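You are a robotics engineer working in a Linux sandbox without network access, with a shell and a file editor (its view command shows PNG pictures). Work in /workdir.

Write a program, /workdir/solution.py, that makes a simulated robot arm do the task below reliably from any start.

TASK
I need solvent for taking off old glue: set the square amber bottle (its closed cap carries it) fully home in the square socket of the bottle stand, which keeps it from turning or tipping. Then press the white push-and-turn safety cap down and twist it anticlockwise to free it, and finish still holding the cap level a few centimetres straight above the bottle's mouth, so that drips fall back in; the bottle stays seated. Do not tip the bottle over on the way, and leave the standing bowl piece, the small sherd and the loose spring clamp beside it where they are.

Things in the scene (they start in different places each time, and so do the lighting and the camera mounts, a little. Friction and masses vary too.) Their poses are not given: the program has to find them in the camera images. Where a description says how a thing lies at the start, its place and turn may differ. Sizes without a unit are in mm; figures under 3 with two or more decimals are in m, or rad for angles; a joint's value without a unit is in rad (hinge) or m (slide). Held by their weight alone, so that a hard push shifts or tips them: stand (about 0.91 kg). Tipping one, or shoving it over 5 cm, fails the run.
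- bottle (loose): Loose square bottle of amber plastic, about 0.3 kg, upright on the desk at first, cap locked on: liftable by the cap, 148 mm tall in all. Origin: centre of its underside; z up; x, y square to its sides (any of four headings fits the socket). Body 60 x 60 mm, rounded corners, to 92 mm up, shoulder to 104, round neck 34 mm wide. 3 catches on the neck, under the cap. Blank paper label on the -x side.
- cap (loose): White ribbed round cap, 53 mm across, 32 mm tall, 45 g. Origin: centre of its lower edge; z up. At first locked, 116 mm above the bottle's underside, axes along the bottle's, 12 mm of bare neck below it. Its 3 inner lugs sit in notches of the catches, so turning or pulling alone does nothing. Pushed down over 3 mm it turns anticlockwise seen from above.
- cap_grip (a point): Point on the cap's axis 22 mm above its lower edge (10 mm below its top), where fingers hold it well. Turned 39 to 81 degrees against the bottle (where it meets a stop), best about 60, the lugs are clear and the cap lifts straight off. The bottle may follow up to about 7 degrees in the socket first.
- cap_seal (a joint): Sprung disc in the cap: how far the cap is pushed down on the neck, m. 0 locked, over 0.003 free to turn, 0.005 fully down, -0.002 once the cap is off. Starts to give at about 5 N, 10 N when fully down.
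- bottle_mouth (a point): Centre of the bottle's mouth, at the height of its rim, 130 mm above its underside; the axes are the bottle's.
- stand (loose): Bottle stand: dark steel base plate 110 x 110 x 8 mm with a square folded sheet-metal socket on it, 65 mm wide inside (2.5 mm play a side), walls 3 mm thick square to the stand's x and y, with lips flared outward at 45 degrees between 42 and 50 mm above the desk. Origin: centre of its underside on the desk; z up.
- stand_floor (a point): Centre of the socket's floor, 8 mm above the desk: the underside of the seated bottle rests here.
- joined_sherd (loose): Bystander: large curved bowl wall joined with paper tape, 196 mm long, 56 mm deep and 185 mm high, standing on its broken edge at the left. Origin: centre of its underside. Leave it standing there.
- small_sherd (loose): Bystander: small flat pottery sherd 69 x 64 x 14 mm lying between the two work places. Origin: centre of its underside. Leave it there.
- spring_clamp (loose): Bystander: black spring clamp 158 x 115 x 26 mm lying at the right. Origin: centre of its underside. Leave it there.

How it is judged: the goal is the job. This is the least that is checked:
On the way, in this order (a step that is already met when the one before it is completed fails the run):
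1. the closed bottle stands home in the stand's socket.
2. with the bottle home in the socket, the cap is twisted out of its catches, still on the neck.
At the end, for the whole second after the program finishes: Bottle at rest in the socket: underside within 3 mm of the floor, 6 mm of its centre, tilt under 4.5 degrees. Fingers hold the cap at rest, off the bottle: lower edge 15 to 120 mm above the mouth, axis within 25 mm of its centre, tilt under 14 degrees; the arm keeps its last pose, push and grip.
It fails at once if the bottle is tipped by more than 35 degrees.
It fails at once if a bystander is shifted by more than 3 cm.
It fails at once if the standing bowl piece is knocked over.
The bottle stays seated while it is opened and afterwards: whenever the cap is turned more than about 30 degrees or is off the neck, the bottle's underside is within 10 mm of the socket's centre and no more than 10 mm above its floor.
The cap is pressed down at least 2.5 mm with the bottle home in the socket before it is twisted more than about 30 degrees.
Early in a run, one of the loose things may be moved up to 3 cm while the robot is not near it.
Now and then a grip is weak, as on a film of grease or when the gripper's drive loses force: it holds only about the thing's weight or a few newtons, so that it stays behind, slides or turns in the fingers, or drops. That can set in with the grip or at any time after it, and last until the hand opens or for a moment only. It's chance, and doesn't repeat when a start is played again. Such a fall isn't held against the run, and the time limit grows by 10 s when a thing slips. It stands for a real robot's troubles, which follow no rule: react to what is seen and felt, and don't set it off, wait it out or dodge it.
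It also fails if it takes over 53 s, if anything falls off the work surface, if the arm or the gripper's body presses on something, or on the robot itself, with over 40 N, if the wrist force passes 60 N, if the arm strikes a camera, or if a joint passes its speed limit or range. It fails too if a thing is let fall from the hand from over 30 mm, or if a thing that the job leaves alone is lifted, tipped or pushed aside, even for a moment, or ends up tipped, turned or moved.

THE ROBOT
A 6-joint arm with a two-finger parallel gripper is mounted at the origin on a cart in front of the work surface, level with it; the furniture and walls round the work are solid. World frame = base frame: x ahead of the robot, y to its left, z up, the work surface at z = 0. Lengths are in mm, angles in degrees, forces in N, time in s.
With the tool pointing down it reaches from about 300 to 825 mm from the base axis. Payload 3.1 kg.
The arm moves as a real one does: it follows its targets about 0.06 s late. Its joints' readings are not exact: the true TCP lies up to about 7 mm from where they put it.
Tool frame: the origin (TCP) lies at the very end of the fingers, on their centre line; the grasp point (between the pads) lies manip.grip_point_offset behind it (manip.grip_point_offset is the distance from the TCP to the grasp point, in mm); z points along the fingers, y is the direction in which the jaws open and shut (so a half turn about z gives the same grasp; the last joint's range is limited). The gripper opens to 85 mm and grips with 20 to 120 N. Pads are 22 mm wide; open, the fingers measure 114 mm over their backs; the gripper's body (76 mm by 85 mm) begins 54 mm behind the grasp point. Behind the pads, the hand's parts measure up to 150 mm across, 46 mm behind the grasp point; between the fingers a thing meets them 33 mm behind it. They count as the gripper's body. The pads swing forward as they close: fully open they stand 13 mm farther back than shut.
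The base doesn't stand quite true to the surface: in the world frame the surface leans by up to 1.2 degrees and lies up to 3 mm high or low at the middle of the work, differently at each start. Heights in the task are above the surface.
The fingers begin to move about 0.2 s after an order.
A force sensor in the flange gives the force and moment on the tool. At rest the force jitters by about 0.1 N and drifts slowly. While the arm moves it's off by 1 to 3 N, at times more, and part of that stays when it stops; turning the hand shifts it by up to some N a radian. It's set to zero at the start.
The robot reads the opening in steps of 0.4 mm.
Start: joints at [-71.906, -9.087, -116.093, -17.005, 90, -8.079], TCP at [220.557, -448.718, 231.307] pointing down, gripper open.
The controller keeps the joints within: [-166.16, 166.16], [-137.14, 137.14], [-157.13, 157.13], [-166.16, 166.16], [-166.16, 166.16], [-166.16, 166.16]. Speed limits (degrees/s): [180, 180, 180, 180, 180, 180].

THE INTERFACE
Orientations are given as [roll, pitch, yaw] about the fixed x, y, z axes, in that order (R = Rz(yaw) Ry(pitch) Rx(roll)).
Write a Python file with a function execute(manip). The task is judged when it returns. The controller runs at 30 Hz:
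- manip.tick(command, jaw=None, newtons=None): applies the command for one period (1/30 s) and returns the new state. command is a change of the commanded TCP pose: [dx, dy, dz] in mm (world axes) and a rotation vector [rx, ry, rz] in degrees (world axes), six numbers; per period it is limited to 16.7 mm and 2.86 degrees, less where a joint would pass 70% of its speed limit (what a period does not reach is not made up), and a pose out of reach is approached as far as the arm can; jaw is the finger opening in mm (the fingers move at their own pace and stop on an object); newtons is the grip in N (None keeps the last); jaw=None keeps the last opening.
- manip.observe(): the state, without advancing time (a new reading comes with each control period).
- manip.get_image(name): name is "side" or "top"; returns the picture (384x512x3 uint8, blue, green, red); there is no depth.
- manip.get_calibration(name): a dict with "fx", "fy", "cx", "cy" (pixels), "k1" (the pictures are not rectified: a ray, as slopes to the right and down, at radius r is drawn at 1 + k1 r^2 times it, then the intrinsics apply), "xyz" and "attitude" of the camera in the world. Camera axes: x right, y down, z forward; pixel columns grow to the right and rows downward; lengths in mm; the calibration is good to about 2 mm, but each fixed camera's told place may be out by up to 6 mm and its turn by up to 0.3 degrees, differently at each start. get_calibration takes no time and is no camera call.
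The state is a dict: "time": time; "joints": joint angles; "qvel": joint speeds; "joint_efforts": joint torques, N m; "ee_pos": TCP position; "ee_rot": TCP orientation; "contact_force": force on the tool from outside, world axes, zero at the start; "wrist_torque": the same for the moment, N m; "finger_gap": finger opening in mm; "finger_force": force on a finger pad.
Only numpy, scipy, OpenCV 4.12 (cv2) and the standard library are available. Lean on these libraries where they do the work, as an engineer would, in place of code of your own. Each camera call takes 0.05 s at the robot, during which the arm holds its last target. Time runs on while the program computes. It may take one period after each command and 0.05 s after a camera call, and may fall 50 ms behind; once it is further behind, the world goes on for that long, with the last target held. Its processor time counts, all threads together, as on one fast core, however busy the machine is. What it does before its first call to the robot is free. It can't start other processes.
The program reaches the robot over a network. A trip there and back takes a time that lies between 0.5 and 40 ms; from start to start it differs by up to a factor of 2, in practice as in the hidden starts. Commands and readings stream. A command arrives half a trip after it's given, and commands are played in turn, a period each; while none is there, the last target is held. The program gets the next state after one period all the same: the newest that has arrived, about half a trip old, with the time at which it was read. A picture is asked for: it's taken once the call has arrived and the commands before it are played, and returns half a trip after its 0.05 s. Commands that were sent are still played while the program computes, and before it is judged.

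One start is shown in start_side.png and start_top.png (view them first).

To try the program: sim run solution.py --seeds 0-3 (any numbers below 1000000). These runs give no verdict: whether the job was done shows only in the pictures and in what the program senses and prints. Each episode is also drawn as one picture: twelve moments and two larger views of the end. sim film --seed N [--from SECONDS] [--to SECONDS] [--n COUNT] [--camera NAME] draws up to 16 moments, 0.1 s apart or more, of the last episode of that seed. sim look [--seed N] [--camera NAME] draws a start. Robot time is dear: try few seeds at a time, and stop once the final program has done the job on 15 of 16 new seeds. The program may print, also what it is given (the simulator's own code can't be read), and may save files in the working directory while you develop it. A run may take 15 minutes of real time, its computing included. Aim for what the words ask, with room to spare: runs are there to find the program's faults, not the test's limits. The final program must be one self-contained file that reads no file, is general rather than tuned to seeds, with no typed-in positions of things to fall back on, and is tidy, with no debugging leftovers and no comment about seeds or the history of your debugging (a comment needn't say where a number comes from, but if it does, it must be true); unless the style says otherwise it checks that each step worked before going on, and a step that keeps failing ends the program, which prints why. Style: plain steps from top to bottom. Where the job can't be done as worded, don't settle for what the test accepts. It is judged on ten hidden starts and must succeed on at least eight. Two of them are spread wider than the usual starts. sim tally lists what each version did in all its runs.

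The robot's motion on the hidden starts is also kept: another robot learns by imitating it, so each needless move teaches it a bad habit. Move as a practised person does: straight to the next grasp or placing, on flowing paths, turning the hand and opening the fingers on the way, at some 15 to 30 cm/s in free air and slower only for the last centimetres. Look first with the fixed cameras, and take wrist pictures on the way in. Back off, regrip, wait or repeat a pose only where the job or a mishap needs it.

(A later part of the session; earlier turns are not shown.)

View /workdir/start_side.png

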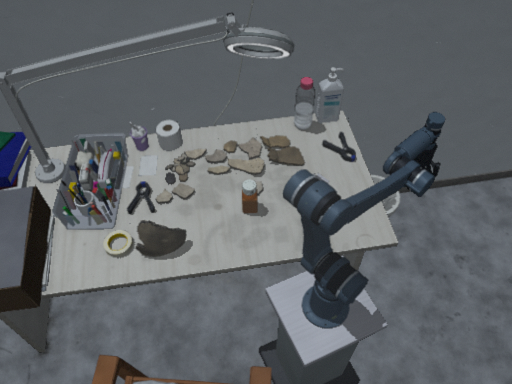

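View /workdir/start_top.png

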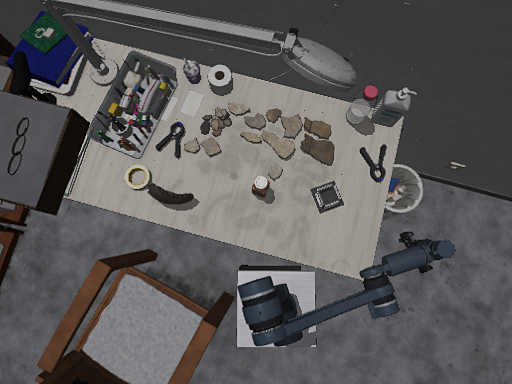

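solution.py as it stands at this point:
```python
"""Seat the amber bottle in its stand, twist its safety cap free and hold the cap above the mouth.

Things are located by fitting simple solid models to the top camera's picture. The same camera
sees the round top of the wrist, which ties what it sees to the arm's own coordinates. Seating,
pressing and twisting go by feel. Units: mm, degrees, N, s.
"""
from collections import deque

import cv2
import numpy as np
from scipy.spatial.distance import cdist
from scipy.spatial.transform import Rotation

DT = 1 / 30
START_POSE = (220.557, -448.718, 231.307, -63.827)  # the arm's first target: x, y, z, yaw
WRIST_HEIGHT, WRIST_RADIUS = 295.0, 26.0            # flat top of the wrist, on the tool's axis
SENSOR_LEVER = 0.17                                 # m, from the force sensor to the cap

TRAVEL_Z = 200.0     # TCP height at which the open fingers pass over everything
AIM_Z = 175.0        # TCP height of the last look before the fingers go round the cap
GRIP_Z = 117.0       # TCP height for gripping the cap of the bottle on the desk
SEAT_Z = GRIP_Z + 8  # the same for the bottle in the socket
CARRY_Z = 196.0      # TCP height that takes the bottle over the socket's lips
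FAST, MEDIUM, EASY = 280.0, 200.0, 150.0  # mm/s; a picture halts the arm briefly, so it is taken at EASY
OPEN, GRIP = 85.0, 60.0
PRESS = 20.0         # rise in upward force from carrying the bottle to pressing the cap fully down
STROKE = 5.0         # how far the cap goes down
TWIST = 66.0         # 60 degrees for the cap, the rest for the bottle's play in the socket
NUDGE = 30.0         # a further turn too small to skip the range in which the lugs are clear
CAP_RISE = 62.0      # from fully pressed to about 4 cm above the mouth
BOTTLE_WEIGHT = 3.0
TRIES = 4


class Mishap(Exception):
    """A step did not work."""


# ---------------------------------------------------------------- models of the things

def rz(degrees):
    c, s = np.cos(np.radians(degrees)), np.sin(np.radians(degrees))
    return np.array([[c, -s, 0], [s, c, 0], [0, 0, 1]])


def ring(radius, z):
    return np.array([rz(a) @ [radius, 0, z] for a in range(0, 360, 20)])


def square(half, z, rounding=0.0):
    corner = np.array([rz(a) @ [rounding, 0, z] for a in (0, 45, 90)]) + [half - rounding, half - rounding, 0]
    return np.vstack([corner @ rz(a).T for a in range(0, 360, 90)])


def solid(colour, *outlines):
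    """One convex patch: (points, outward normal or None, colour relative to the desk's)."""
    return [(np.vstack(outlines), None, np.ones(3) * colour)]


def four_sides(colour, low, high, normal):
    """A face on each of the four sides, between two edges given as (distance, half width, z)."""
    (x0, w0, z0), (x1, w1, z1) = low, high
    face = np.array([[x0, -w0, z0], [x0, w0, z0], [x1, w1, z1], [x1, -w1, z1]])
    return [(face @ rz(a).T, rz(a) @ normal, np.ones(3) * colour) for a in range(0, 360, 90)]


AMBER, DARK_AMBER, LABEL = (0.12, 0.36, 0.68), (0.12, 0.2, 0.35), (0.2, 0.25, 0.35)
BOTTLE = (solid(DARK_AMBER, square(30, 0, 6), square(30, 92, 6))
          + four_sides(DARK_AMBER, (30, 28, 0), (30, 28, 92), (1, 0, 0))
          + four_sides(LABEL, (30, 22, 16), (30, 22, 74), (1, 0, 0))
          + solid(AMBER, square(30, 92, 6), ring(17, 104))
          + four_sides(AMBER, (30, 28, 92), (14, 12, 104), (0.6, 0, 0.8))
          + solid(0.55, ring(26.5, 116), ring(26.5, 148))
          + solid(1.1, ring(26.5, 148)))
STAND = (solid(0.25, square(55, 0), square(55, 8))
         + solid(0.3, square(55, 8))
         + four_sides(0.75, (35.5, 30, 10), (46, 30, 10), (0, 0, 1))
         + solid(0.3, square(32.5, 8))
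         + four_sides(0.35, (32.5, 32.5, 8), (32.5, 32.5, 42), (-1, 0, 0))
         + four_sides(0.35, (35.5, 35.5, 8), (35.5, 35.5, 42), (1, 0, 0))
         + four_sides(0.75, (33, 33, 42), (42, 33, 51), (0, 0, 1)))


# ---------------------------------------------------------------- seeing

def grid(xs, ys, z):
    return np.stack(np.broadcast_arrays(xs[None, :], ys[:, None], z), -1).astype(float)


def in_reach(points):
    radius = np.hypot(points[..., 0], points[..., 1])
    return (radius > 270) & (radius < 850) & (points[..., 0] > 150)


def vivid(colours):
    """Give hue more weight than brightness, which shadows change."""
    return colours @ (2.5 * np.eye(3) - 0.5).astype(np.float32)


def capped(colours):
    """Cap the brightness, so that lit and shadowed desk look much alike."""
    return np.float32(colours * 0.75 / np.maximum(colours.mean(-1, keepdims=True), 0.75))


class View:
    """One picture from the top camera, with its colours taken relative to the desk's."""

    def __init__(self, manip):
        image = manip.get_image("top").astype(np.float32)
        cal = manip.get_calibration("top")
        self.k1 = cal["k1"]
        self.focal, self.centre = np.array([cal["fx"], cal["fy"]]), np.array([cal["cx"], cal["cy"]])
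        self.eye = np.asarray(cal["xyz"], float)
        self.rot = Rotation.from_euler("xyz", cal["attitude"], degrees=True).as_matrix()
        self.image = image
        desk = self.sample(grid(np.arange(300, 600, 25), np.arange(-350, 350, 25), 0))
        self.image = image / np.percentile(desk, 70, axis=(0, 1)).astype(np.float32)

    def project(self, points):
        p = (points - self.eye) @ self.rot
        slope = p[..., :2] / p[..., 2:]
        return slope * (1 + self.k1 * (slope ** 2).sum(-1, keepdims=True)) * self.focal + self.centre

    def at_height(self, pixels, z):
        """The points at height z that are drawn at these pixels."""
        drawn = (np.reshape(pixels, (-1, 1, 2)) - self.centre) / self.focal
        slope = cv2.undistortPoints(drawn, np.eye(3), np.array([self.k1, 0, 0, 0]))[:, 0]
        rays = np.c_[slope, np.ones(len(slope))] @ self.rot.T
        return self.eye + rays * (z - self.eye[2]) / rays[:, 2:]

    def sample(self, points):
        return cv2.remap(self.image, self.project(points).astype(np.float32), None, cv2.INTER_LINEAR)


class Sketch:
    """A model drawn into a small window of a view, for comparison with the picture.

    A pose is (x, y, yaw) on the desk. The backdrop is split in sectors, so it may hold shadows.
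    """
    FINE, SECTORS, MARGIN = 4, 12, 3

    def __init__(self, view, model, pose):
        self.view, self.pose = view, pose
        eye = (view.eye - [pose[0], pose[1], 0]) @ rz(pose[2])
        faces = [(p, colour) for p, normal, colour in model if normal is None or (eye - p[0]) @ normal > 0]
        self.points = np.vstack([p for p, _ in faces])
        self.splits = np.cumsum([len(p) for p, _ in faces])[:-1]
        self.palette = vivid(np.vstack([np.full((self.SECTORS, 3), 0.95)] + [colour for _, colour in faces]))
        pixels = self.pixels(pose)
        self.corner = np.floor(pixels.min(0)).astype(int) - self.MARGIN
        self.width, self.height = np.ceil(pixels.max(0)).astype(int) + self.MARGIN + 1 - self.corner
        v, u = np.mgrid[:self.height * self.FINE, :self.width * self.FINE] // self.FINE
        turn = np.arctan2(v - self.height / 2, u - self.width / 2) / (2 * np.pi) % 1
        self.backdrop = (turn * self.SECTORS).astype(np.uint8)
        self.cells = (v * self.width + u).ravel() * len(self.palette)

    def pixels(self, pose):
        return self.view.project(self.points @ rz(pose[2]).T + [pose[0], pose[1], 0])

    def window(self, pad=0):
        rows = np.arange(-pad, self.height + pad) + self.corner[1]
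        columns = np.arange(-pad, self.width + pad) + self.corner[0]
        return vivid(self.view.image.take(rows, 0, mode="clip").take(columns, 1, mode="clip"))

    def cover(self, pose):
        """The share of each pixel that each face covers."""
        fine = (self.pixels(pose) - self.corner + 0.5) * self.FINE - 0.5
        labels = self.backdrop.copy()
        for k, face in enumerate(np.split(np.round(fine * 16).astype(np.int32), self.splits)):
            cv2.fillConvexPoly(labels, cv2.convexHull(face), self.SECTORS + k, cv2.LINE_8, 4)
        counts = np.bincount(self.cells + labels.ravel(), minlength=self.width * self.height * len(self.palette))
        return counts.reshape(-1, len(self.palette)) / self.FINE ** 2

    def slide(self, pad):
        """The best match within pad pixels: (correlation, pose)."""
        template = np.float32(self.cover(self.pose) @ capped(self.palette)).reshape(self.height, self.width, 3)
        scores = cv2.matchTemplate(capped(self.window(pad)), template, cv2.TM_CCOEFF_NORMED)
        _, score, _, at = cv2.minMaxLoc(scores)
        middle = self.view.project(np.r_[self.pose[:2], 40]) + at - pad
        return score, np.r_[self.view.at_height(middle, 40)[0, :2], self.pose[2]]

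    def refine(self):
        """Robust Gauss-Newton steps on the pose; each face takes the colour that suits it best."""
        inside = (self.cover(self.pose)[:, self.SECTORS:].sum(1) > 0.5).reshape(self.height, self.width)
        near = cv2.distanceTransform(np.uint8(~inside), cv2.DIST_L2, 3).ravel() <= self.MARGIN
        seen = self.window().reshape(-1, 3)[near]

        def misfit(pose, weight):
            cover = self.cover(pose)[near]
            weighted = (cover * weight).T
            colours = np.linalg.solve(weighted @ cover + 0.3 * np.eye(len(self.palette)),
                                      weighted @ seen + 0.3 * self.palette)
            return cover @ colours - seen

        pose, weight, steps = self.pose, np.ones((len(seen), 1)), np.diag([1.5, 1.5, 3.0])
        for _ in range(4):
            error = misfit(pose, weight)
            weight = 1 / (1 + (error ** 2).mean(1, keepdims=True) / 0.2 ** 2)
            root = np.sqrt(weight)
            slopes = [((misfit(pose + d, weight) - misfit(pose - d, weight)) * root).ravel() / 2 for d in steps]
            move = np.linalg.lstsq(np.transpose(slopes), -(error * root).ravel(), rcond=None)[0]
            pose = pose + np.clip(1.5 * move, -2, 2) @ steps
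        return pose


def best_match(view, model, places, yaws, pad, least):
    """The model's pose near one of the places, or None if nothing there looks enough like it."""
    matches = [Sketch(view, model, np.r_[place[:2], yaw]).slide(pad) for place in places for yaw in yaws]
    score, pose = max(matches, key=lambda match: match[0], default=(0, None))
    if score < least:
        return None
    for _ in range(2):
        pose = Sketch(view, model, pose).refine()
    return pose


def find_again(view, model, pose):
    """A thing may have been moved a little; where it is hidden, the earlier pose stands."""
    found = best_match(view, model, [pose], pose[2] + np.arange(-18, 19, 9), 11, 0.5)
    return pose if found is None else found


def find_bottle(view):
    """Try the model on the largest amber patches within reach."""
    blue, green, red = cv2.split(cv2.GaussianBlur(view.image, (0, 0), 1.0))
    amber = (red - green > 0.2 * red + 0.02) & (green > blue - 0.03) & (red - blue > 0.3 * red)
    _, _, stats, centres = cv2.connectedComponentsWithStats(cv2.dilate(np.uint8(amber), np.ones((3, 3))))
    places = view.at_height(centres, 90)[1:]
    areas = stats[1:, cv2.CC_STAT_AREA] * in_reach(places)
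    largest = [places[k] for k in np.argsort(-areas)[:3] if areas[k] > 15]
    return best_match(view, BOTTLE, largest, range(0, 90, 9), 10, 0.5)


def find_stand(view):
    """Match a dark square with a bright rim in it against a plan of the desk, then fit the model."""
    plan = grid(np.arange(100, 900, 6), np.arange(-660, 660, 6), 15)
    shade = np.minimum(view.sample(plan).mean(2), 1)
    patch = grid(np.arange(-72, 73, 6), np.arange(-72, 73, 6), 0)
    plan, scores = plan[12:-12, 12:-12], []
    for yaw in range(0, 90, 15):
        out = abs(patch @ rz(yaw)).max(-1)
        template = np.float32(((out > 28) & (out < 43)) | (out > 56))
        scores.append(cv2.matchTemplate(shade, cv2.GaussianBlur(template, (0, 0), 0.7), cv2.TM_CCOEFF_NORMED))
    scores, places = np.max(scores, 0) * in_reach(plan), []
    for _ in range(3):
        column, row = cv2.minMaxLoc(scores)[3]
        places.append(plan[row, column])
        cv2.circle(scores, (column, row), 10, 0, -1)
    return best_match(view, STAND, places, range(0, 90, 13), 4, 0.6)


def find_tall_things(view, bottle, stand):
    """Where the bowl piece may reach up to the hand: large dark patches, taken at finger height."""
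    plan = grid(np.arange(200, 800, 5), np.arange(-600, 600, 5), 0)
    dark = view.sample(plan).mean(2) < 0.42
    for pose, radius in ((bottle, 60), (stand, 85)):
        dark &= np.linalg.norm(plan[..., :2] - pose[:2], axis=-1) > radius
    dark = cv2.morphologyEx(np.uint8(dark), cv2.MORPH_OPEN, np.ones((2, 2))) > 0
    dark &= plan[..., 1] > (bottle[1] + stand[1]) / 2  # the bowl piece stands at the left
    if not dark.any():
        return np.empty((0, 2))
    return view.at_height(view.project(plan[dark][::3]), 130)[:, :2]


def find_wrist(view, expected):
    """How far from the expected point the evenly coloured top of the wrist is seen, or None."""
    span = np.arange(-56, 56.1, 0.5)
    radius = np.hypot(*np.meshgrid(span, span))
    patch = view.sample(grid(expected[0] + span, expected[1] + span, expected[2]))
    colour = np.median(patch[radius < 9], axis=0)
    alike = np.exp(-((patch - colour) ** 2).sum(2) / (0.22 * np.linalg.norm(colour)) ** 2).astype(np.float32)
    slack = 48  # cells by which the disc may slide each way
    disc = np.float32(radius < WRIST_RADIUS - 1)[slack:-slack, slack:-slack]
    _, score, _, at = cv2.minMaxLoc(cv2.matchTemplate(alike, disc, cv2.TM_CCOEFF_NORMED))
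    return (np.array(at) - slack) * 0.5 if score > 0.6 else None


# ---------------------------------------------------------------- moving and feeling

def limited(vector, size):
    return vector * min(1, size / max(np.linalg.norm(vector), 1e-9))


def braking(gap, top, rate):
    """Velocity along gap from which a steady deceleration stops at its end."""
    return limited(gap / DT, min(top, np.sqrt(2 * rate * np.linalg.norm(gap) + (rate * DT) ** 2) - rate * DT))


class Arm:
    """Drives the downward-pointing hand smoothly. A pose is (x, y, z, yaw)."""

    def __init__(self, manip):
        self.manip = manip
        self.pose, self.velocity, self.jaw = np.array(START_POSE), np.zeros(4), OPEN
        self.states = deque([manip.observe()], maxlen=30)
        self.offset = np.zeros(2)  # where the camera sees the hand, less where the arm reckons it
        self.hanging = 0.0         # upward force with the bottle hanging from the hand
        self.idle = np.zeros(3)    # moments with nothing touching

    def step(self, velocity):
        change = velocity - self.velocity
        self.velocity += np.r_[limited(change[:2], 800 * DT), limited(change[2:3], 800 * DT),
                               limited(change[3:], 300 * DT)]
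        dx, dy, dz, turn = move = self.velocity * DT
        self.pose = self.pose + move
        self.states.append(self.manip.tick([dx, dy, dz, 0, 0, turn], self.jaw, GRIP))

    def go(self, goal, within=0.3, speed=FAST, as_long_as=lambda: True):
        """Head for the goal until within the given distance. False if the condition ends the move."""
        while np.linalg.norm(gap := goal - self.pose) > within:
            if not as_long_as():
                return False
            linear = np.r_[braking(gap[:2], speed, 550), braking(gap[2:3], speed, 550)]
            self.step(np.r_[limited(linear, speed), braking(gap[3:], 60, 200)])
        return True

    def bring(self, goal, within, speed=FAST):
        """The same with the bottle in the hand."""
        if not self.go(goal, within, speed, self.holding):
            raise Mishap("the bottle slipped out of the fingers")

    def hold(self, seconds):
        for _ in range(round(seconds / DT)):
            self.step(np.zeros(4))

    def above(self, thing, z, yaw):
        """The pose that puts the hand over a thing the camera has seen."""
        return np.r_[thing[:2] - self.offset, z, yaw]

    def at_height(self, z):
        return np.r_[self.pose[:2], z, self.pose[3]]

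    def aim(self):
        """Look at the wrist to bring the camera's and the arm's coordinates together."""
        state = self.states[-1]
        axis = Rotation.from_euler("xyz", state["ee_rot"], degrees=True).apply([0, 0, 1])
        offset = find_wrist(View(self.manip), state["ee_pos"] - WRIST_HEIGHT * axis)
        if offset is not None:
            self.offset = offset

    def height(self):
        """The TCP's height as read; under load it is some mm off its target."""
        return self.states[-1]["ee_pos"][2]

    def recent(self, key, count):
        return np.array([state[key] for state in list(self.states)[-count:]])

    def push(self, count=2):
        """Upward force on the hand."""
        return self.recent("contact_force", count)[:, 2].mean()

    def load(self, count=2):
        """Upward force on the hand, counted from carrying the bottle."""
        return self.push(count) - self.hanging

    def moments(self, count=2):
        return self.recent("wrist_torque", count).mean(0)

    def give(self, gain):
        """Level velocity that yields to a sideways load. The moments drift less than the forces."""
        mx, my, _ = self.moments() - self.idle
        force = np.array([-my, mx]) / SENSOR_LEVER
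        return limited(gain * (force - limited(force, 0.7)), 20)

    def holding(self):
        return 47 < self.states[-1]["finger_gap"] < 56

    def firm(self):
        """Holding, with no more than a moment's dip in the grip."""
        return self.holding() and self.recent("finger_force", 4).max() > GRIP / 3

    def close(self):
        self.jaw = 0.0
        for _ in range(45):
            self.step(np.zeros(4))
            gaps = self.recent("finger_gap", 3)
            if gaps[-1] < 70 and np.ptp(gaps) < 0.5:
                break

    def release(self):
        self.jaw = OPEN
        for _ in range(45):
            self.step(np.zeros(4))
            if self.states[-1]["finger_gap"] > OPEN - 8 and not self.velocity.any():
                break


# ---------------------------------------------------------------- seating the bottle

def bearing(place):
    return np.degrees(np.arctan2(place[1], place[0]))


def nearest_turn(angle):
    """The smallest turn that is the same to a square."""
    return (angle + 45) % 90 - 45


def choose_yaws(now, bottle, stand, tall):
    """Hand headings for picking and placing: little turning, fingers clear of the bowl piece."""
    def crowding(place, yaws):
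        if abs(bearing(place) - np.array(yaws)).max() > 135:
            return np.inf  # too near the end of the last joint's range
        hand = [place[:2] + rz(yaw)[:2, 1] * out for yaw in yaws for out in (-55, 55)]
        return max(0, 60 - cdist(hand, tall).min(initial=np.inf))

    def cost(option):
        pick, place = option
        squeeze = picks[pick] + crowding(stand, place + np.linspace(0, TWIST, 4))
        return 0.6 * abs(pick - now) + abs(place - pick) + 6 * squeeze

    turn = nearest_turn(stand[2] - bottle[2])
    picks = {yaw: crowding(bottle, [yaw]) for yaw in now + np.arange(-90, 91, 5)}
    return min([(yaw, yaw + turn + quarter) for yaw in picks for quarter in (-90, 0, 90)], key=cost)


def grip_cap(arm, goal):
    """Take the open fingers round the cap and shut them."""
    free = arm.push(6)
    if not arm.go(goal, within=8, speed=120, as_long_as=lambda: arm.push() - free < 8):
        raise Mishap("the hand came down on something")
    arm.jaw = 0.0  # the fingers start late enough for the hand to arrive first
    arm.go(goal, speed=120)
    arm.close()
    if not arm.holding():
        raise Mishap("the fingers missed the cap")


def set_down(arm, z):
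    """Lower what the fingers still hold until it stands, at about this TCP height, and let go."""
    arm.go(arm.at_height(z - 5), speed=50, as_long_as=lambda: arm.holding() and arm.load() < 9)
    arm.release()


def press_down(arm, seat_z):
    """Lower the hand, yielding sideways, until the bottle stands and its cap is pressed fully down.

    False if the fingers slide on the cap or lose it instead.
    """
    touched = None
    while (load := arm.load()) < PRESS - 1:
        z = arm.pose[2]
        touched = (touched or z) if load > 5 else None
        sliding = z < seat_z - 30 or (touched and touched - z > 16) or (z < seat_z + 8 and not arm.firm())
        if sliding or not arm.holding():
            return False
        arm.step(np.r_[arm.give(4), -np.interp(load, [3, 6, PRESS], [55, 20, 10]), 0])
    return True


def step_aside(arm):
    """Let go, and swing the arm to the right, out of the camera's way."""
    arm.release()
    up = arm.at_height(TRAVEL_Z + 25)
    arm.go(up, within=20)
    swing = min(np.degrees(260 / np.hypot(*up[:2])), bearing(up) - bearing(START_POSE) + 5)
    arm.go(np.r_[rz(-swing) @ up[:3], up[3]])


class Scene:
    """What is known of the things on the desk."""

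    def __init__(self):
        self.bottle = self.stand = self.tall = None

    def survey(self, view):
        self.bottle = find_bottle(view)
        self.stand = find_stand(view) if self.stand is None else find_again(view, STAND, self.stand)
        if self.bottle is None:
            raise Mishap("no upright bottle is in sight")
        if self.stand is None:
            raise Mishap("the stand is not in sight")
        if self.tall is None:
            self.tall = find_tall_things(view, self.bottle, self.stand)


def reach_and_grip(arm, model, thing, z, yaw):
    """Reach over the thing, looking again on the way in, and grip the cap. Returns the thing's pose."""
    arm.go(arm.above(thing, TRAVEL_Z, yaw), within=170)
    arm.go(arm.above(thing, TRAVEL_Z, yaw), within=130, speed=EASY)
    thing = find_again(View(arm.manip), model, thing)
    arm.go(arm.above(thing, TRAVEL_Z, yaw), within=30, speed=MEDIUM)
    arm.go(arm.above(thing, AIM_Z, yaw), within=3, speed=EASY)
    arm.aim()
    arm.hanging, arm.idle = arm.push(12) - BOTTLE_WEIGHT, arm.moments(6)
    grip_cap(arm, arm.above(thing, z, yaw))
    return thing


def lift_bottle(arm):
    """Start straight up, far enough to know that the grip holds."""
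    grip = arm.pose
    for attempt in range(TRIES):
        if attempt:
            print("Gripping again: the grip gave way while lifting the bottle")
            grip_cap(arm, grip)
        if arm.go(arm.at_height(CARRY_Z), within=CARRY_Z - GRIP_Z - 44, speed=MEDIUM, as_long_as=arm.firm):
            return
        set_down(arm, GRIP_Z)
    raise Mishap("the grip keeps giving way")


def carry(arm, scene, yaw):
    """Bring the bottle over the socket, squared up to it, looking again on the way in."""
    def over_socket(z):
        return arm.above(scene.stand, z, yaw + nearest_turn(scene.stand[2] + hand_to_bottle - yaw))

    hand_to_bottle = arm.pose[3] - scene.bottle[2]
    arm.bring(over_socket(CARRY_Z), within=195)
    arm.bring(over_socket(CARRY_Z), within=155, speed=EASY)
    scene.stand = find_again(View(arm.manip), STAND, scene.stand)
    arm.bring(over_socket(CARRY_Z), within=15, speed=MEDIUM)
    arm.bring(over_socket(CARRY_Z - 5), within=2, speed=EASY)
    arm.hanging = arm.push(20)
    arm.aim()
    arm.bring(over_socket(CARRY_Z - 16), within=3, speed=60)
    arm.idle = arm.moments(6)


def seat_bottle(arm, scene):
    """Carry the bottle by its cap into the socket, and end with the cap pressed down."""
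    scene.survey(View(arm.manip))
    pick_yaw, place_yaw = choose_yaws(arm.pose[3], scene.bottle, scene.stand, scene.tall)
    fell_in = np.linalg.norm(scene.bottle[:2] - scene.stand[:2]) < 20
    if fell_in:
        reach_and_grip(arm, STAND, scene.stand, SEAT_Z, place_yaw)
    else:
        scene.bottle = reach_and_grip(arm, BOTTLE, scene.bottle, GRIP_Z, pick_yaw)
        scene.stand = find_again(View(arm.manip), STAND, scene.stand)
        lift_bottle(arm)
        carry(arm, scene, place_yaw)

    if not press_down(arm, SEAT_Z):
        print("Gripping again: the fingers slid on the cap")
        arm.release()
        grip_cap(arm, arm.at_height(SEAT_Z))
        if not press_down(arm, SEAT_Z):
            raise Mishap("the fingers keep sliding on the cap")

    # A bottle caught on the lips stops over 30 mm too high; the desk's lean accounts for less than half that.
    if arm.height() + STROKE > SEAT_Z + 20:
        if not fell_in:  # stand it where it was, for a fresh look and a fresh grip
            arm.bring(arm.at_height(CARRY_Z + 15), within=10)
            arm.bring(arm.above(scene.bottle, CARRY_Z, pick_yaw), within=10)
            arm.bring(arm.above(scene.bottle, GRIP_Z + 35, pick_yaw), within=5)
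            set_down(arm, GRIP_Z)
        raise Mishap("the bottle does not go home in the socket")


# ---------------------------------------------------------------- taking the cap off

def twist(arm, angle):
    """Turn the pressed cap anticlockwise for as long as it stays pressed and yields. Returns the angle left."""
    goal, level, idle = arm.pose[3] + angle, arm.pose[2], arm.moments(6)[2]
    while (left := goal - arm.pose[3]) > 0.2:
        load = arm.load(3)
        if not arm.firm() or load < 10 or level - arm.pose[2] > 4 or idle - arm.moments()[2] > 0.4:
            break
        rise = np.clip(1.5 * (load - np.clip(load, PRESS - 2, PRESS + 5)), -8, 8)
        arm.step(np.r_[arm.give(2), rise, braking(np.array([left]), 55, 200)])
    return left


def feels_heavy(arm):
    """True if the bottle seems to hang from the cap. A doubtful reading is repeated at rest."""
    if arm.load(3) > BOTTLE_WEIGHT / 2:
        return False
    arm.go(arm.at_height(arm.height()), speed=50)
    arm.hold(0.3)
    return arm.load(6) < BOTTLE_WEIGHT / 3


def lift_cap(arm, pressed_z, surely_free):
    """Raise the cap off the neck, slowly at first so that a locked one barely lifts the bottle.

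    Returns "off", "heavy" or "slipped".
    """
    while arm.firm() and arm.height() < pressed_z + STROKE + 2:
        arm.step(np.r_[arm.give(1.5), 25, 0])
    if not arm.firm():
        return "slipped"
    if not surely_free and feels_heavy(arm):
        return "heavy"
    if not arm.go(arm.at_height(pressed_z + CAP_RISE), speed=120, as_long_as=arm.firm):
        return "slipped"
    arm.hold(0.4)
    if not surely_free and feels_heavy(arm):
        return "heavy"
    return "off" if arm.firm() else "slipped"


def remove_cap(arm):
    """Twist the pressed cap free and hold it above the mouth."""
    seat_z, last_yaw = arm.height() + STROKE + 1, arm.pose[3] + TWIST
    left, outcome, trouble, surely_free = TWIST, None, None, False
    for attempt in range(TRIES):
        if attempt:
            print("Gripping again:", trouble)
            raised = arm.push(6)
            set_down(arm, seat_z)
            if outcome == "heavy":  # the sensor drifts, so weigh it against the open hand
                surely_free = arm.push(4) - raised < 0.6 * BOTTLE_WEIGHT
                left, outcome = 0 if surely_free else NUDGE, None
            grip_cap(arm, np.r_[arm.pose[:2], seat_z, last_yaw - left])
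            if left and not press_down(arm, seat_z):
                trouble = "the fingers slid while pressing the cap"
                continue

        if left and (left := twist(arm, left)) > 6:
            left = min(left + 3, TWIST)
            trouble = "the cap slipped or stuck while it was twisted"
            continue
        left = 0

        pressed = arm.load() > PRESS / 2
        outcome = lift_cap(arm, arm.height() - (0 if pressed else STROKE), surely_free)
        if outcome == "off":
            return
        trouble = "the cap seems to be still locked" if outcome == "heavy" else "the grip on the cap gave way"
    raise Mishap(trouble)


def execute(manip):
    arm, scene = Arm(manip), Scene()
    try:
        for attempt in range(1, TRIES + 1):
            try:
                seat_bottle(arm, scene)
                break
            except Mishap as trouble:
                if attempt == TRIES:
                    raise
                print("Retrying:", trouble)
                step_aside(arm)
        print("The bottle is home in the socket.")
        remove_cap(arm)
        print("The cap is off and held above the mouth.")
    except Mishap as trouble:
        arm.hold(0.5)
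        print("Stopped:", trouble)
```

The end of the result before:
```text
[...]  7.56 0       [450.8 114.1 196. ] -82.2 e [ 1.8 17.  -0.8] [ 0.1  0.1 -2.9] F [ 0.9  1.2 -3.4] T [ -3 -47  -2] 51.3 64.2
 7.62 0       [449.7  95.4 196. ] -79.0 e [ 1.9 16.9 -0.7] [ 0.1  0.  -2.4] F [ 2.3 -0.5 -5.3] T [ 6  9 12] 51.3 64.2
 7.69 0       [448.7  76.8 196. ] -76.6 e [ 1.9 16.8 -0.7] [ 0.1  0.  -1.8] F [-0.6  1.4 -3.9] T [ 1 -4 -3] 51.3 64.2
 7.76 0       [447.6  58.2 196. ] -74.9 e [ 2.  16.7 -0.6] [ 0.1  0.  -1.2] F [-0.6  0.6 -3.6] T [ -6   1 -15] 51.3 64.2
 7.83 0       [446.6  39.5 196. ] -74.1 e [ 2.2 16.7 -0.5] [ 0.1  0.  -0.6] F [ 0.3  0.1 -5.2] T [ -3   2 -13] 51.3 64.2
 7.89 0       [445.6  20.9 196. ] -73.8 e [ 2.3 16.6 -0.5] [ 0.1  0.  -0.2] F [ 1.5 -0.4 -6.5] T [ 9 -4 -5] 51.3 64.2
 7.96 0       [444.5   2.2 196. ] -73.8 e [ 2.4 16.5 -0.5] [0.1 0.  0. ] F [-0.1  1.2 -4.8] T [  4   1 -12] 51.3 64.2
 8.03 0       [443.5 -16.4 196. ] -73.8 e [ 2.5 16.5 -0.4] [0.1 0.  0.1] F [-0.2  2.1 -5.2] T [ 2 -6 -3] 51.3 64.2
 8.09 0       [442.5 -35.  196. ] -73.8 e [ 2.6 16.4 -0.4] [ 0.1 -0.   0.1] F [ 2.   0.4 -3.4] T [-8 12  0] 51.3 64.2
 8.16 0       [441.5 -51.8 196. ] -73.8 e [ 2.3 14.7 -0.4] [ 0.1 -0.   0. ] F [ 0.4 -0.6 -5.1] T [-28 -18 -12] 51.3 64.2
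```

```bash
cd /workdir; python3 - <<'E'
s=open('solution.py').read()
def rep(a,b):
    global s
    assert s.count(a)==1,a
    s=s.replace(a,b)
rep("295.0, 26.0","293.0, 26.0")
rep('''    def give(self, gain):
        """Level velocity that yields to a sideways load. The moments drift less than the forces."""
        mx, my, _ = self.moments() - self.idle
        force = np.array([-my, mx]) / SENSOR_LEVER
''','''    def side_force(self):
        """Level force on the hand, taken from the moments, which drift less than the forces."""
        mx, my, _ = self.moments() - self.idle
        return np.array([-my, mx]) / SENSOR_LEVER

    def give(self, gain):
        """Level velocity that yields to a sideways load."""
        force = self.side_force()
''')
rep('''def seat_bottle(''','''def enter_socket(arm):
    """Lower the bottle past the lips with a light touch: pressed hard, it sticks on their slope.

    While it rests on a lip, draw it the way that lip pushes.
    """
    downhill, resting = np.zeros(2), 0.0
    while arm.holding() and arm.height() > SEAT_Z + 17 and resting < 1.2:
        load = arm.load()
        if load > 3:
            downhill, resting = downhill + arm.side_force(), resting + DT
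            sideways = limited(4 * downhill, 18)
        else:
            downhill, sideways = np.zeros(2), arm.give(4)
        arm.step(np.r_[sideways, np.interp(load, [2, 4, 7, 10], [-50, -15, 0, 8]), 0])


def seat_bottle(''')
rep('''        carry(arm, scene, place_yaw)
''','''        carry(arm, scene, place_yaw)
        enter_socket(arm)
''')
open('solution.py','w').write(s)
E
mv data/r_* old/; cat solution.py rec.py > dev.py; sim run dev.py --seeds 201-202 | grep -v drawn
k=0; for d in "6,0" "-5,5" "0,-7"; do k=$((k+1)); cat solution.py rec.py > fG.py; cat >> fG.py <<E
_e=enter_socket
def enter_socket(arm):
    arm.go(arm.pose+[$d,3,0],speed=60); _e(arm)
E
sim run fG.py --seeds $((17+k)) | grep -v -e drawn -e '1 run'; done
cat > ins.py <<'E'
import sys,pickle,numpy as np
np.set_printoptions(precision=1,suppress=True,linewidth=200)
for f in sys.argv[1:]:
    L,P=pickle.load(open(f,'rb')); print(f)
    z=np.array([l[1][2] for l in L]); low=len(z)-1-np.argmin(z[::-1]); i0=low
    while z[i0]<176: i0-=1
    for i in range(i0,len(L),3):
        s=L[i][3]; print('  %.2f'%s['time'],L[i][1]-[*L[i0][1][:2],0],s['ee_pos']-[*L[i0][1][:2],0],'fz %.1f'%s['contact_force'][2],np.round((s['wrist_torque']-L[i0][3]['wrist_torque'])*1000))
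        if abs(L[i][2][2]-L[i0][2][2])>10: break
E
python3 ins.py $(ls -tr data/r_*)
```

```text
seed 201: ran (12.63 s, 0.16 s of it while the program computed)
  peaks (forces smoothed over 0.04 s; joint_speed as a share of its limit): {'wrist_N': 22.18, 'joint_speed': 0.3}
  printed:
    The bottle is home in the socket.
    The cap is off and held above the mouth.
    r_1423_686
seed 202: ran (12.35 s, 0.14 s of it while the program computed)
  peaks (forces smoothed over 0.04 s; joint_speed as a share of its limit): {'wrist_N': 19.98, 'joint_speed': 0.52}
  printed:
    The bottle is home in the socket.
    The cap is off and held above the mouth.
    r_1966_689
2 run
seed 18: ran (13.54 s, 0.27 s of it while the program computed)
  peaks (forces smoothed over 0.04 s; joint_speed as a share of its limit): {'wrist_N': 19.77, 'joint_speed': 0.3}
  printed:
    The bottle is home in the socket.
    The cap is off and held above the mouth.
    r_1324_569
seed 19: ran (14.07 s, 0.33 s of it while the program computed)
  peaks (forces smoothed over 0.04 s; joint_speed as a share of its limit): {'wrist_N': 22.69, 'joint_speed': 0.43}
  printed:
    The bottle is home in the socket.
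    The cap is off and held above the mouth.
    r_1513_488
seed 20: ran (27.9 s, 0.35 s of it while the program computed)
  peaks (forces smoothed over 0.04 s; joint_speed as a share of its limit): {'wrist_N': 22.45, 'joint_speed': 0.31}
  printed:
    Retrying: the bottle does not go home in the socket
    The bottle is home in the socket.
    The cap is off and held above the mouth.
    r_1755_1007
data/r_1966_689.pkl
  5.85 [  0.    0.  177.4] [  1.6   0.7 182.3] fz -3.4 [0. 0. 0.]
  5.95 [  0.    0.  172.4] [  1.1   0.6 176.5] fz -3.9 [ 52. -89. -16.]
  6.05 [  0.    0.  167.4] [  0.6   0.4 170.8] fz -4.9 [ 64. -83.  -5.]
  6.15 [  0.    0.  162.4] [  0.4   0.3 165.4] fz -3.6 [ 61. -68.  -9.]
  6.25 [ -0.1  -0.  157.4] [  0.6  -0.  160.7] fz 4.2 [-242.  761.  -54.]
  6.35 [ -1.7  -0.7 157. ] [  0.6   0.3 159. ] fz 6.7 [-162.  503.  -20.]
  6.45 [ -3.3  -1.3 157.8] [ -0.8  -0.4 157.8] fz 6.4 [-44. 200. -64.]
  6.55 [ -5.   -2.  158.6] [ -2.   -0.8 158.8] fz 5.5 [ 17. 155. -31.]
  6.65 [ -6.7  -2.7 159.3] [ -3.4  -1.3 159.5] fz 2.2 [ 131. -275.  -31.]
  6.75 [ -8.3  -3.4 158.1] [ -6.6  -3.3 157.5] fz -4.1 [ 145. -410.  -40.]
  6.85 [ -7.5  -3.2 153.1] [ -8.7  -4.5 154.2] fz -4.4 [ 127. -305.  -35.]
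  6.95 [ -7.3  -3.2 148.1] [ -7.8  -3.9 151. ] fz -3.7 [  91. -108.  -36.]
  7.05 [ -7.3  -3.2 143.1] [ -7.8  -3.3 146.1] fz -4.1 [ 93. -83. -24.]
  7.15 [ -7.3  -3.2 138.1] [ -7.7  -3.  140.9] fz -2.8 [ 92. -66. -29.]
  7.25 [ -7.3  -3.2 132.6] [ -7.6  -2.8 135.5] fz -3.0 [ 77. -85. -14.]
  7.35 [ -7.3  -3.2 127.1] [ -7.7  -2.8 129.8] fz -3.3 [ 96. -58. -19.]
  7.45 [ -7.3  -3.2 122.5] [ -6.1  -1.7 126.7] fz 5.9 [ 20. 148. -12.]
  7.55 [ -7.4  -3.2 120.8] [ -5.9  -1.6 124.3] fz 7.9 [ -4. 264. -17.]
  7.65 [ -7.9  -3.4 119.2] [ -5.7  -1.6 123.3] fz 8.6 [ 35. 196. -15.]
  7.75 [ -8.2  -3.4 117.7] [ -5.6  -1.6 122.6] fz 12.0 [-82. 382.   3.]
  7.85 [ -9.1  -3.7 116.5] [ -5.2  -1.4 122.5] fz 16.4 [-137.  517.  -12.]
  7.95 [ -9.6  -3.9 116.5] [ -5.2  -1.4 122.5] fz 19.1 [-19. 291. -26.]
  8.05 [ -9.8  -4.  116.5] [ -5.2  -1.3 122.5] fz 19.8 [ 66.  60. -58.]
  8.15 [ -9.9  -4.  116.5] [ -5.2  -1.3 122.5] fz 19.5 [ 55.   7. -50.]
data/r_1423_686.pkl
  2.02 [  0.    0.  177.3] [ -2.    0.5 178.9] fz 0.4 [0. 0. 0.]
  2.17 [  3.5  -0.2 167.4] [  2.7  -0.5 174.3] fz 1.5 [-23.  38.   0.]
  2.27 [  4.1  -0.2 155.4] [  5.9  -1.8 164.8] fz 2.1 [-32.   4.  17.]
  2.38 [  4.1  -0.2 143.4] [  6.2  -1.9 152.7] fz 1.2 [ 8. 50. 14.]
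  2.48 [  4.1  -0.2 131.4] [  6.3  -2.  140.6] fz 1.8 [-32.  31.  13.]
  2.58 [  4.1  -0.2 122.2] [  6.   -1.8 129. ] fz 0.6 [-14.  54. -18.]
  2.67 [  4.1  -0.2 117.8] [  5.3  -1.2 121. ] fz 0.1 [ 14.  39. -11.]
  2.77 [  4.1  -0.2 117.2] [  4.8  -0.9 118.2] fz 0.2 [ 1. 20.  2.]
  2.88 [  4.1  -0.2 117.2] [  4.8  -0.9 118.2] fz 0.5 [-5.  8. 19.]
  2.98 [  4.1  -0.2 117.2] [  3.2  -2.4 117.9] fz 2.5 [-283.  417.   26.]
  3.08 [  4.1  -0.2 117.2] [  3.5  -2.6 118.3] fz 4.9 [-114.   -9.   18.]
  3.23 [  4.1  -0.2 122.6] [  3.6  -2.3 118.3] fz 4.8 [-387.  -49.    1.]
  3.33 [  4.1  -0.2 135.9] [ -0.7   1.  119.3] fz -5.5 [-86. 128.  11.]
  3.43 [  4.1  -0.2 155.5] [ -0.7   3.  133.7] fz -3.3 [-32. -43.  -1.]
  3.53 [  4.2   2.4 172.2] [  1.6   3.2 155.7] fz -3.6 [-99. -35.   7.]
  3.63 [  4.7  13.1 183.9] [  0.9   7.5 170. ] fz -2.7 [-86.   0.  -7.]
  3.73 [  5.5  31.7 191.8] [  0.6  16.3 182.1] fz -2.6 [-555.  436.   22.]
  3.83 [  6.7  57.9 195.5] [  4.   38.8 191.3] fz -4.0 [-40.  36.   7.]
data/r_1324_569.pkl
  6.94 [  0.    0.  177.1] [  1.8  -0.2 182.4] fz -2.3 [0. 0. 0.]
  7.04 [  0.    0.  172.1] [  1.8  -0.2 177.2] fz -3.2 [ 62.  46. -25.]
  7.14 [  0.    0.  167.1] [  1.    0.1 170.9] fz -2.3 [ 91.  40. -12.]
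  7.24 [  0.    0.  162.1] [  0.7   0.2 165.5] fz -0.1 [250. 406. -28.]
  7.34 [ -1.    0.3 158.9] [  0.2  -0.3 161.1] fz -0.2 [-116.  559.  -22.]
  7.44 [ -2.8   0.2 157.7] [ -0.5  -1.2 159.7] fz 7.3 [146. 604. -31.]
  7.54 [ -4.6   0.3 158.5] [ -2.6  -1.  157.7] fz 6.3 [223. 650. -18.]
  7.64 [ -6.3   0.4 159. ] [ -3.8  -0.9 158.6] fz 6.1 [263. 521. -21.]
  7.74 [ -8.1   0.7 159.5] [ -5.1  -0.7 159.4] fz 5.4 [136. 171. -34.]
  7.84 [ -9.9   1.  159.6] [ -6.9  -0.4 159.6] fz 1.0 [  27. -260.  -11.]
  7.94 [-10.5   1.1 156.3] [-10.7   0.6 156. ] fz -2.1 [ -52. -317.  -55.]
  8.04 [-10.    0.9 151.3] [-10.8   0.4 154.1] fz -1.3 [  24. -138.    8.]
  8.14 [ -9.9   0.9 146.3] [-10.5   0.3 149.4] fz -1.7 [ 68. -17. -18.]
  8.24 [ -9.9   0.9 141.3] [-10.3   0.3 144.3] fz -1.9 [100.  36. -11.]
  8.34 [ -9.9   0.9 136.1] [-10.2   0.4 139.1] fz -2.3 [117.  39. -25.]
  8.44 [ -9.9   0.9 130.6] [-10.    0.4 133.5] fz -2.8 [ 50.  48. -45.]
  8.54 [ -9.9   0.9 125.1] [-10.    0.4 127.9] fz -1.9 [98. 25. -9.]
  8.64 [-10.1   0.9 121.1] [ -8.4  -0.  125. ] fz 6.9 [148. 190.   3.]
  8.74 [-10.2   1.  119.4] [ -8.3  -0.  123. ] fz 8.3 [124. 359. -13.]
  8.84 [-10.5   1.1 117.7] [ -8.2  -0.  121.6] fz 9.3 [190. 394. -19.]
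  8.94 [-11.1   1.2 116.2] [ -8.   -0.1 121. ] fz 14.6 [213. 648. -27.]
  9.04 [-12.1   1.5 115. ] [ -7.9  -0.2 120.9] fz 17.5 [214. 580. -15.]
  9.14 [-12.5   1.6 115. ] [ -7.8  -0.2 120.9] fz 19.7 [141. 294. -96.]
  9.24 [-12.7   1.7 115. ] [ -7.8  -0.2 120.9] fz 20.0 [145. 178. -53.]
  9.34 [-12.7   1.7 115. ] [ -7.8  -0.2 120.9] fz 20.8 [118. 178. -33.]
data/r_1513_488.pkl
  7.83 [  0.    0.  176.8] [  0.7   1.9 180.8] fz -3.8 [0. 0. 0.]
  7.93 [  0.    0.  171.8] [  0.9   1.1 176.7] fz -4.2 [-29. -25.  16.]
  8.03 [  0.    0.  166.8] [  0.3   0.6 170.7] fz -3.8 [-37. -17.  -5.]
  8.13 [  0.    0.  161.8] [  0.2   0.3 165.1] fz -3.4 [-27.  -9.   8.]
  8.23 [  0.    0.  156.8] [ -0.3  -0.9 159.9] fz -4.0 [-108.  -61.  -12.]
  8.33 [ -0.1  -0.2 152.7] [ -0.   -3.1 156.3] fz 4.0 [-87. 179.  25.]
  8.43 [ -1.1  -1.1 152.5] [ -1.3  -4.1 153.4] fz -5.3 [-139. -277.  -28.]
  8.53 [ -0.6  -1.3 148. ] [ -1.7  -4.4 150.8] fz -3.1 [-216. -381.  -48.]
  8.63 [  0.1  -1.6 143. ] [ -1.4  -4.  145.1] fz -3.8 [-166. -379.  -48.]
  8.73 [  0.7  -1.8 137.9] [ -0.6  -4.2 140.1] fz -4.2 [-170. -263.  -40.]
  8.83 [  1.1  -2.  132.4] [  0.1  -3.5 134.6] fz -4.4 [-104. -213.  -12.]
  8.93 [  1.3  -2.  126.9] [  0.6  -2.9 129.2] fz -4.3 [ -63. -156.  -22.]
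  9.03 [  1.3  -2.1 121.4] [  1.   -2.4 123.7] fz -3.9 [-121.  -57.    7.]
  9.13 [  1.2  -2.  117.2] [  2.6  -3.9 121.5] fz 6.2 [-67. 188.   1.]
  9.23 [  1.1  -2.  115.5] [  2.6  -3.9 119.4] fz 7.7 [ 82. 299.  18.]
  9.33 [  0.7  -1.9 113.9] [  2.6  -3.9 118.1] fz 8.7 [ 81. 310.  28.]
  9.43 [  0.2  -1.6 112.4] [  2.9  -4.  117.7] fz 12.7 [156. 340.  10.]
  9.53 [ -0.5  -1.2 111.2] [  3.1  -4.1 117.6] fz 15.6 [221. 460.   7.]
  9.63 [ -0.9  -1.  111.2] [  3.2  -4.1 117.6] fz 17.4 [ 95.  62. -27.]
  9.73 [ -0.9  -1.  111.2] [  3.2  -4.1 117.6] fz 18.0 [ 42.   4. -32.]
  9.83 [ -0.9  -1.  111.2] [  3.2  -4.2 117.6] fz 19.4 [ 18.  57. -51.]
data/r_1755_1007.pkl
  12.18 [  0.    0.  177.3] [  0.7   0.7 186.7] fz -3.2 [0. 0. 0.]
  12.28 [  0.    0.  164.1] [  2.1   1.  173.8] fz -4.0 [-52.  25.  10.]
  12.38 [  0.    0.  155.9] [  1.7  -0.4 161.4] fz -4.1 [-47.  53.  -4.]
  12.47 [  0.    0.  150.9] [  2.4  -2.6 155.1] fz -4.8 [-67.  52.  -2.]
  12.57 [  0.    0.  145.9] [  2.9  -5.2 149.9] fz -3.9 [-462.   -7.   -1.]
  12.68 [  0.    0.  140.9] [  1.5  -2.3 144.2] fz -3.4 [-11.  56. -10.]
  12.78 [  0.    0.  135.9] [  0.9  -1.2 138.9] fz -3.6 [-79.  38.  -1.]
  12.88 [  0.    0.  130.9] [  0.4  -0.5 133.7] fz -4.2 [-78.  33.  12.]
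  12.97 [  0.    0.  125.9] [  0.2  -0.1 128.5] fz -3.1 [-81.  31.   5.]
  13.07 [  0.    0.  120.9] [  0.1   0.  123.4] fz -2.5 [-100.   48.   -2.]
  13.18 [  0.    0.  115.9] [  0.1   0.1 118.4] fz -3.6 [-92.  78.  -1.]
  13.28 [  0.    0.  112.4] [  2.    0.7 117. ] fz 7.2 [-81. 292.   8.]
  13.38 [  0.    0.  112.4] [  2.    0.7 115.7] fz 7.6 [-162.  409.  -23.]
  13.47 [  0.    0.  112.4] [  2.1   0.7 115.7] fz 8.0 [-158.  463.    1.]
  13.57 [  0.    0.  112.4] [  0.8   0.3 113.4] fz -0.1 [-70.  86. -10.]
  13.68 [  0.    0.  112.4] [  0.7   0.3 113.2] fz 1.2 [-78.  64.  -9.]
  13.78 [  0.    0.  115.1] [  0.7   0.3 113.2] fz 1.5 [-56.  37.  -2.]
  13.88 [  0.    0.  125.7] [ -3.6  -0.7 112. ] fz -2.6 [-77.  73.  -6.]
  13.97 [  0.    0.  144.4] [ -4.2  -0.9 125.2] fz -1.8 [-72.   5. -10.]
  14.07 [  0.    0.  169.5] [ -3.6  -0.7 148. ] fz -2.1 [-67.  16. -11.]
  14.18 [  0.    0.  190.7] [ -2.1  -0.3 173.8] fz 0.6 [-53.  22. -14.]
  14.28 [  0.    0.  206.6] [ -1.9  -0.3 192.6] fz -0.4 [-55.  30.  15.]
  14.38 [  0.7  -5.3 216.8] [ -2.2  -0.5 205.6] fz 0.7 [-51.  41. -24.]
  14.47 [  2.5 -18.5 222.9] [ -3.   -3.2 214.6] fz 1.4 [-22.  50.   8.]
  14.57 [  5.3 -39.6 224.9] [  1.4 -21.9 221.5] fz -0.8 [-91.  54.   5.]
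  14.68 [  9.  -66.9 225. ] [  7.7 -46.8 227. ] fz 2.2 [-59.  46.   3.]
  14.78 [ 12.7 -94.7 225. ] [ 11.7 -75.5 226.6] fz -1.9 [-61.  53. -12.]
  14.88 [  16.4 -122.4  225. ] [  15.8 -105.   226.5] fz 0.4 [-62.  52. -20.]
  14.97 [  20.1 -150.2  225. ] [  19.9 -134.8  226.4] fz 0.6 [-61.  26. -13.]
  15.07 [  23.8 -178.   225. ] [  22.7 -165.2  226.4] fz 1.1 [-83.  13.   5.]
  15.18 [  27.2 -203.6  225. ] [  24.7 -192.8  226.1] fz 0.7 [-86.  72.   2.]
  15.28 [  29.9 -223.9  225. ] [  27.6 -216.3  226.4] fz -0.5 [-68.  26.  -7.]
  15.38 [  32.  -239.1  225. ] [  29.9 -234.1  226.4] fz 0.9 [-114.   25.   -1.]
  15.47 [  33.3 -249.2  225. ] [  31.9 -246.4  226. ] fz 0.8 [-93.  44.  -2.]
  15.57 [  34.  -254.5  225. ] [  33.2 -253.3  225.6] fz 0.1 [-99.  40. -12.]
  15.81 [  34.1 -255.1  224.1] [  34.  -255.9  225.1] fz 0.8 [-75.  51.  -5.]
  15.91 [  33.4 -248.3  216.1] [  35.  -255.1  224.1] fz 2.3 [-174.   31.    8.]
  16.01 [  31.7 -233.5  206.7] [  33.8 -244.5  213.9] fz -1.4 [-121.   15.    2.]
  16.11 [  29.1 -210.8  201.4] [  30.8 -225.   204. ] fz -0.6 [-118.   62.   -4.]
  16.21 [  26. -183.  200.] [  27.8 -198.3  197.7] fz -1.6 [-69.  29.  40.]
  16.31 [  22.9 -156.1  200. ] [  24.6 -170.1  196. ] fz 1.2 [-51.  21.  35.]
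  16.41 [  20.6 -136.2  200. ] [  21.9 -143.7  196.3] fz 0.5 [-56.  41.  23.]
  16.56 [  18.9 -120.4  200. ] [  18.9 -119.8  196.9] fz 1.1 [-103.   71.   19.]
  16.66 [  16.6 -100.6  200. ] [  18.4 -116.3  197.5] fz 0.6 [-535.   -8.   -5.]
  16.76 [ 14.3 -80.7 200. ] [ 14.1 -91.3 197.7] fz 0.7 [-59.  34.   6.]
  16.86 [ 12.1 -60.8 200. ] [ 10.2 -69.3 198.1] fz -0.1 [-38.  53.  29.]
  16.96 [  9.8 -41.  200. ] [  8.4 -50.  199.1] fz 0.4 [-68.  40.   6.]
  17.06 [  7.7 -22.6 200. ] [  6.8 -31.4 199.5] fz 1.2 [-66.  35.  12.]
  17.16 [  6.4 -10.9 194.7] [  4.7 -14.6 198.3] fz 2.3 [-17.  81.  17.]
  17.26 [  5.4  -2.2 183.9] [  5.6  -4.4 191.2] fz 0.0 [-37.  32.  10.]
  17.36 [  4.9   2.1 177.3] [  6.    1.6 182.7] fz 0.7 [-42.  51.   4.]
  17.51 [  3.9   1.9 167.3] [  5.8   3.3 175.8] fz 2.7 [-98.  19.   1.]
  17.61 [  3.8   1.8 155.3] [  4.4   2.1 162.2] fz -0.0 [-55.  50.  -5.]
  17.71 [  3.8   1.8 143.3] [  4.9   0.8 150.1] fz 0.9 [-55.  62.  -3.]
  17.81 [  3.8   1.8 131.3] [  5.6  -1.2 138. ] fz 1.1 [-62.  49.  -3.]
  17.91 [  3.8   1.8 122.1] [  5.9  -3.2 126.4] fz -0.8 [-27.  79. -18.]
  18.01 [  3.8   1.8 117.8] [  5.4  -2.7 119.4] fz -0.4 [-70.  34.  -2.]
  18.11 [  3.8   1.8 117.2] [  5.1  -1.5 117.3] fz 0.0 [-63.  49.   7.]
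  18.21 [  3.8   1.8 117.2] [  4.9  -0.3 117.6] fz 0.6 [-56.  64. -15.]
  18.31 [  3.8   1.8 117.2] [  4.6   0.5 117.7] fz 2.5 [-248.  412.    0.]
  18.41 [  3.8   1.8 117.2] [  4.7   1.  118. ] fz 2.5 [-217.  -10.   -8.]
  18.56 [  3.8   1.8 122.6] [  4.4   1.5 117.9] fz 4.3 [ -94. -354.   -9.]
  18.66 [  3.8   1.8 135.9] [ -0.7   0.8 119.2] fz -4.8 [-170.  429.    8.]
  18.76 [  3.8   1.8 155.4] [ -1.6   0.7 134. ] fz -5.7 [-68.  32. -10.]
  18.86 [  3.3  -0.8 172.1] [  0.1   1.1 155.7] fz -2.3 [-71. -97.   0.]
  18.96 [  1.  -11.2 183.9] [ -2.6  -0.8 170.1] fz -3.2 [ -8. -34.  -8.]
  19.06 [ -3.  -29.4 191.8] [ -5.   -7.8 183.3] fz -1.6 [584. 103. -17.]
  19.16 [ -8.6 -55.  195.5] [ -7.8 -32.1 191.3] fz -3.0 [-96.  25.  -2.]
  19.26 [-14.6 -82.3 196. ] [-13.5 -59.5 192.7] fz -3.2 [-90.  -0.  12.]
  19.36 [ -20.6 -109.7  196. ] [-19.8 -87.8 192.1] fz -2.3 [-91.  29.   6.]
  19.46 [ -26.6 -137.   196. ] [ -25.6 -116.5  191.8] fz -3.0 [-82.  36. -12.]
  19.56 [ -32.6 -164.4  196. ] [ -31.3 -145.7  191.7] fz -2.3 [-81.  23.   5.]
  19.66 [ -38.6 -191.7  196. ] [ -37.  -174.6  191.9] fz -3.4 [-263.   -1.   23.]
  19.76 [ -44.6 -219.1  196. ] [ -42.7 -201.4  192.1] fz -5.2 [-104.    8.    1.]
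  19.86 [ -50.4 -245.6  196. ] [ -48.4 -228.9  192.3] fz -2.2 [-111.   62.  -22.]
  19.96 [ -54.7 -265.1  196. ] [ -53.3 -252.6  192.4] fz -4.7 [-201.   48.    0.]
  20.11 [ -58.5 -282.2  196. ] [ -56.6 -268.   192.9] fz -3.2 [  5. 172. -40.]
  20.21 [ -62.8 -301.8  196. ] [ -59.4 -282.6  193.8] fz -3.6 [ 182. -168.  -12.]
  20.31 [ -67.1 -321.3  196. ] [ -64.6 -307.9  193.8] fz -2.9 [13. 75.  1.]
  20.41 [ -71.4 -340.8  196. ] [ -69.  -327.7  193.9] fz -3.0 [-13.  60.  10.]
  20.51 [ -75.6 -360.4  196. ] [ -73.9 -346.7  193.9] fz -3.1 [-112.   42.   13.]
  20.61 [ -79.9 -379.9  196. ] [ -79.6 -365.4  193.1] fz -4.1 [-109.   17.   -6.]
  20.71 [ -83.8 -397.4  196. ] [ -84.6 -384.3  192.1] fz -4.5 [-120.   10.   -1.]
  20.81 [ -86.5 -409.8  195.1] [ -87.8 -400.   192.5] fz -5.0 [-92. 133.  -2.]
  20.91 [ -88.1 -417.2  191.5] [ -88.6 -411.5  191.5] fz -3.3 [-222.   -8.    2.]
  21.07 [ -88.  -419.2  187.9] [ -88.6 -417.5  189.5] fz -2.1 [14. 58. -5.]
  21.17 [ -87.8 -419.   182.3] [ -86.2 -419.4  187.5] fz -3.2 [-78.  84.   4.]
  21.27 [ -87.8 -422.9  182.6] [ -85.6 -420.5  184.5] fz -4.7 [-21.  39.  -8.]
  21.37 [ -87.8 -425.8  185.1] [ -86.9 -423.4  183.9] fz -3.3 [-113.   -7.   -6.]
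  21.47 [ -87.8 -425.8  181.6] [ -88.6 -426.5  183.2] fz -3.3 [-373.  180.  -14.]
  21.57 [ -87.9 -425.8  176.6] [ -87.  -426.5  180.7] fz -3.3 [-88. -58.  -8.]
  21.67 [ -87.9 -425.8  171.6] [ -86.6 -426.8  176.3] fz -3.8 [-90.  41. -16.]
  21.77 [ -87.9 -425.8  166.6] [ -87.2 -426.3  170.1] fz -1.2 [ 42. 103.  -4.]
  21.87 [ -87.8 -425.4  161.6] [ -86.2 -424.4  165.2] fz -0.7 [443.  96. -10.]
  21.97 [ -88.1 -424.1  160.5] [ -84.4 -421.1  163. ] fz 5.8 [510. 248. -10.]
  22.07 [ -88.7 -422.4  161.2] [ -86.  -422.3  161.8] fz 7.9 [499.  87.  24.]
  22.17 [ -89.2 -420.7  162. ] [ -86.  -420.1  161.9] fz 7.5 [273. 186.   3.]
  22.27 [ -89.8 -419.   162.4] [ -88.3 -419.   159.9] fz -4.8 [-33. 127.   8.]
  22.37 [ -89.8 -419.   158. ] [ -89.6 -417.7  158.1] fz -3.1 [-113. -217.   12.]
  22.47 [ -89.5 -418.9  153. ] [ -89.3 -417.9  156.2] fz -2.5 [-30.  27.   9.]
  22.57 [ -89.5 -418.9  148. ] [ -89.4 -418.3  151.5] fz -2.0 [-65.  52. -13.]
  22.67 [ -89.5 -418.9  143. ] [ -89.3 -418.3  146.2] fz -3.5 [-100.   50.    7.]
  22.77 [ -89.5 -418.9  138. ] [ -89.3 -418.3  140.9] fz -2.7 [-115.   57.   11.]
  22.87 [ -89.5 -418.9  132.5] [ -89.2 -418.4  135.5] fz -2.9 [-93.  38.  10.]
  22.97 [ -89.5 -418.9  127. ] [ -89.1 -418.7  130.2] fz 4.4 [144. 335.   7.]
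  23.07 [ -89.7 -418.7  124.6] [ -87.6 -419.4  128.3] fz 6.1 [  1. -53.   3.]
  23.17 [ -89.8 -418.6  122.9] [ -87.5 -419.4  127. ] fz 8.4 [194. 332.  22.]
  23.27 [ -90.2 -418.2  121.4] [ -87.5 -419.4  126. ] fz 9.8 [ 81. 200.  27.]
  23.37 [ -90.5 -417.9  119.9] [ -87.3 -419.5  125.5] fz 15.3 [325. 674.  11.]
  23.47 [ -91.2 -417.3  119.6] [ -87.2 -419.6  125.5] fz 18.7 [328. 513.  -6.]
```

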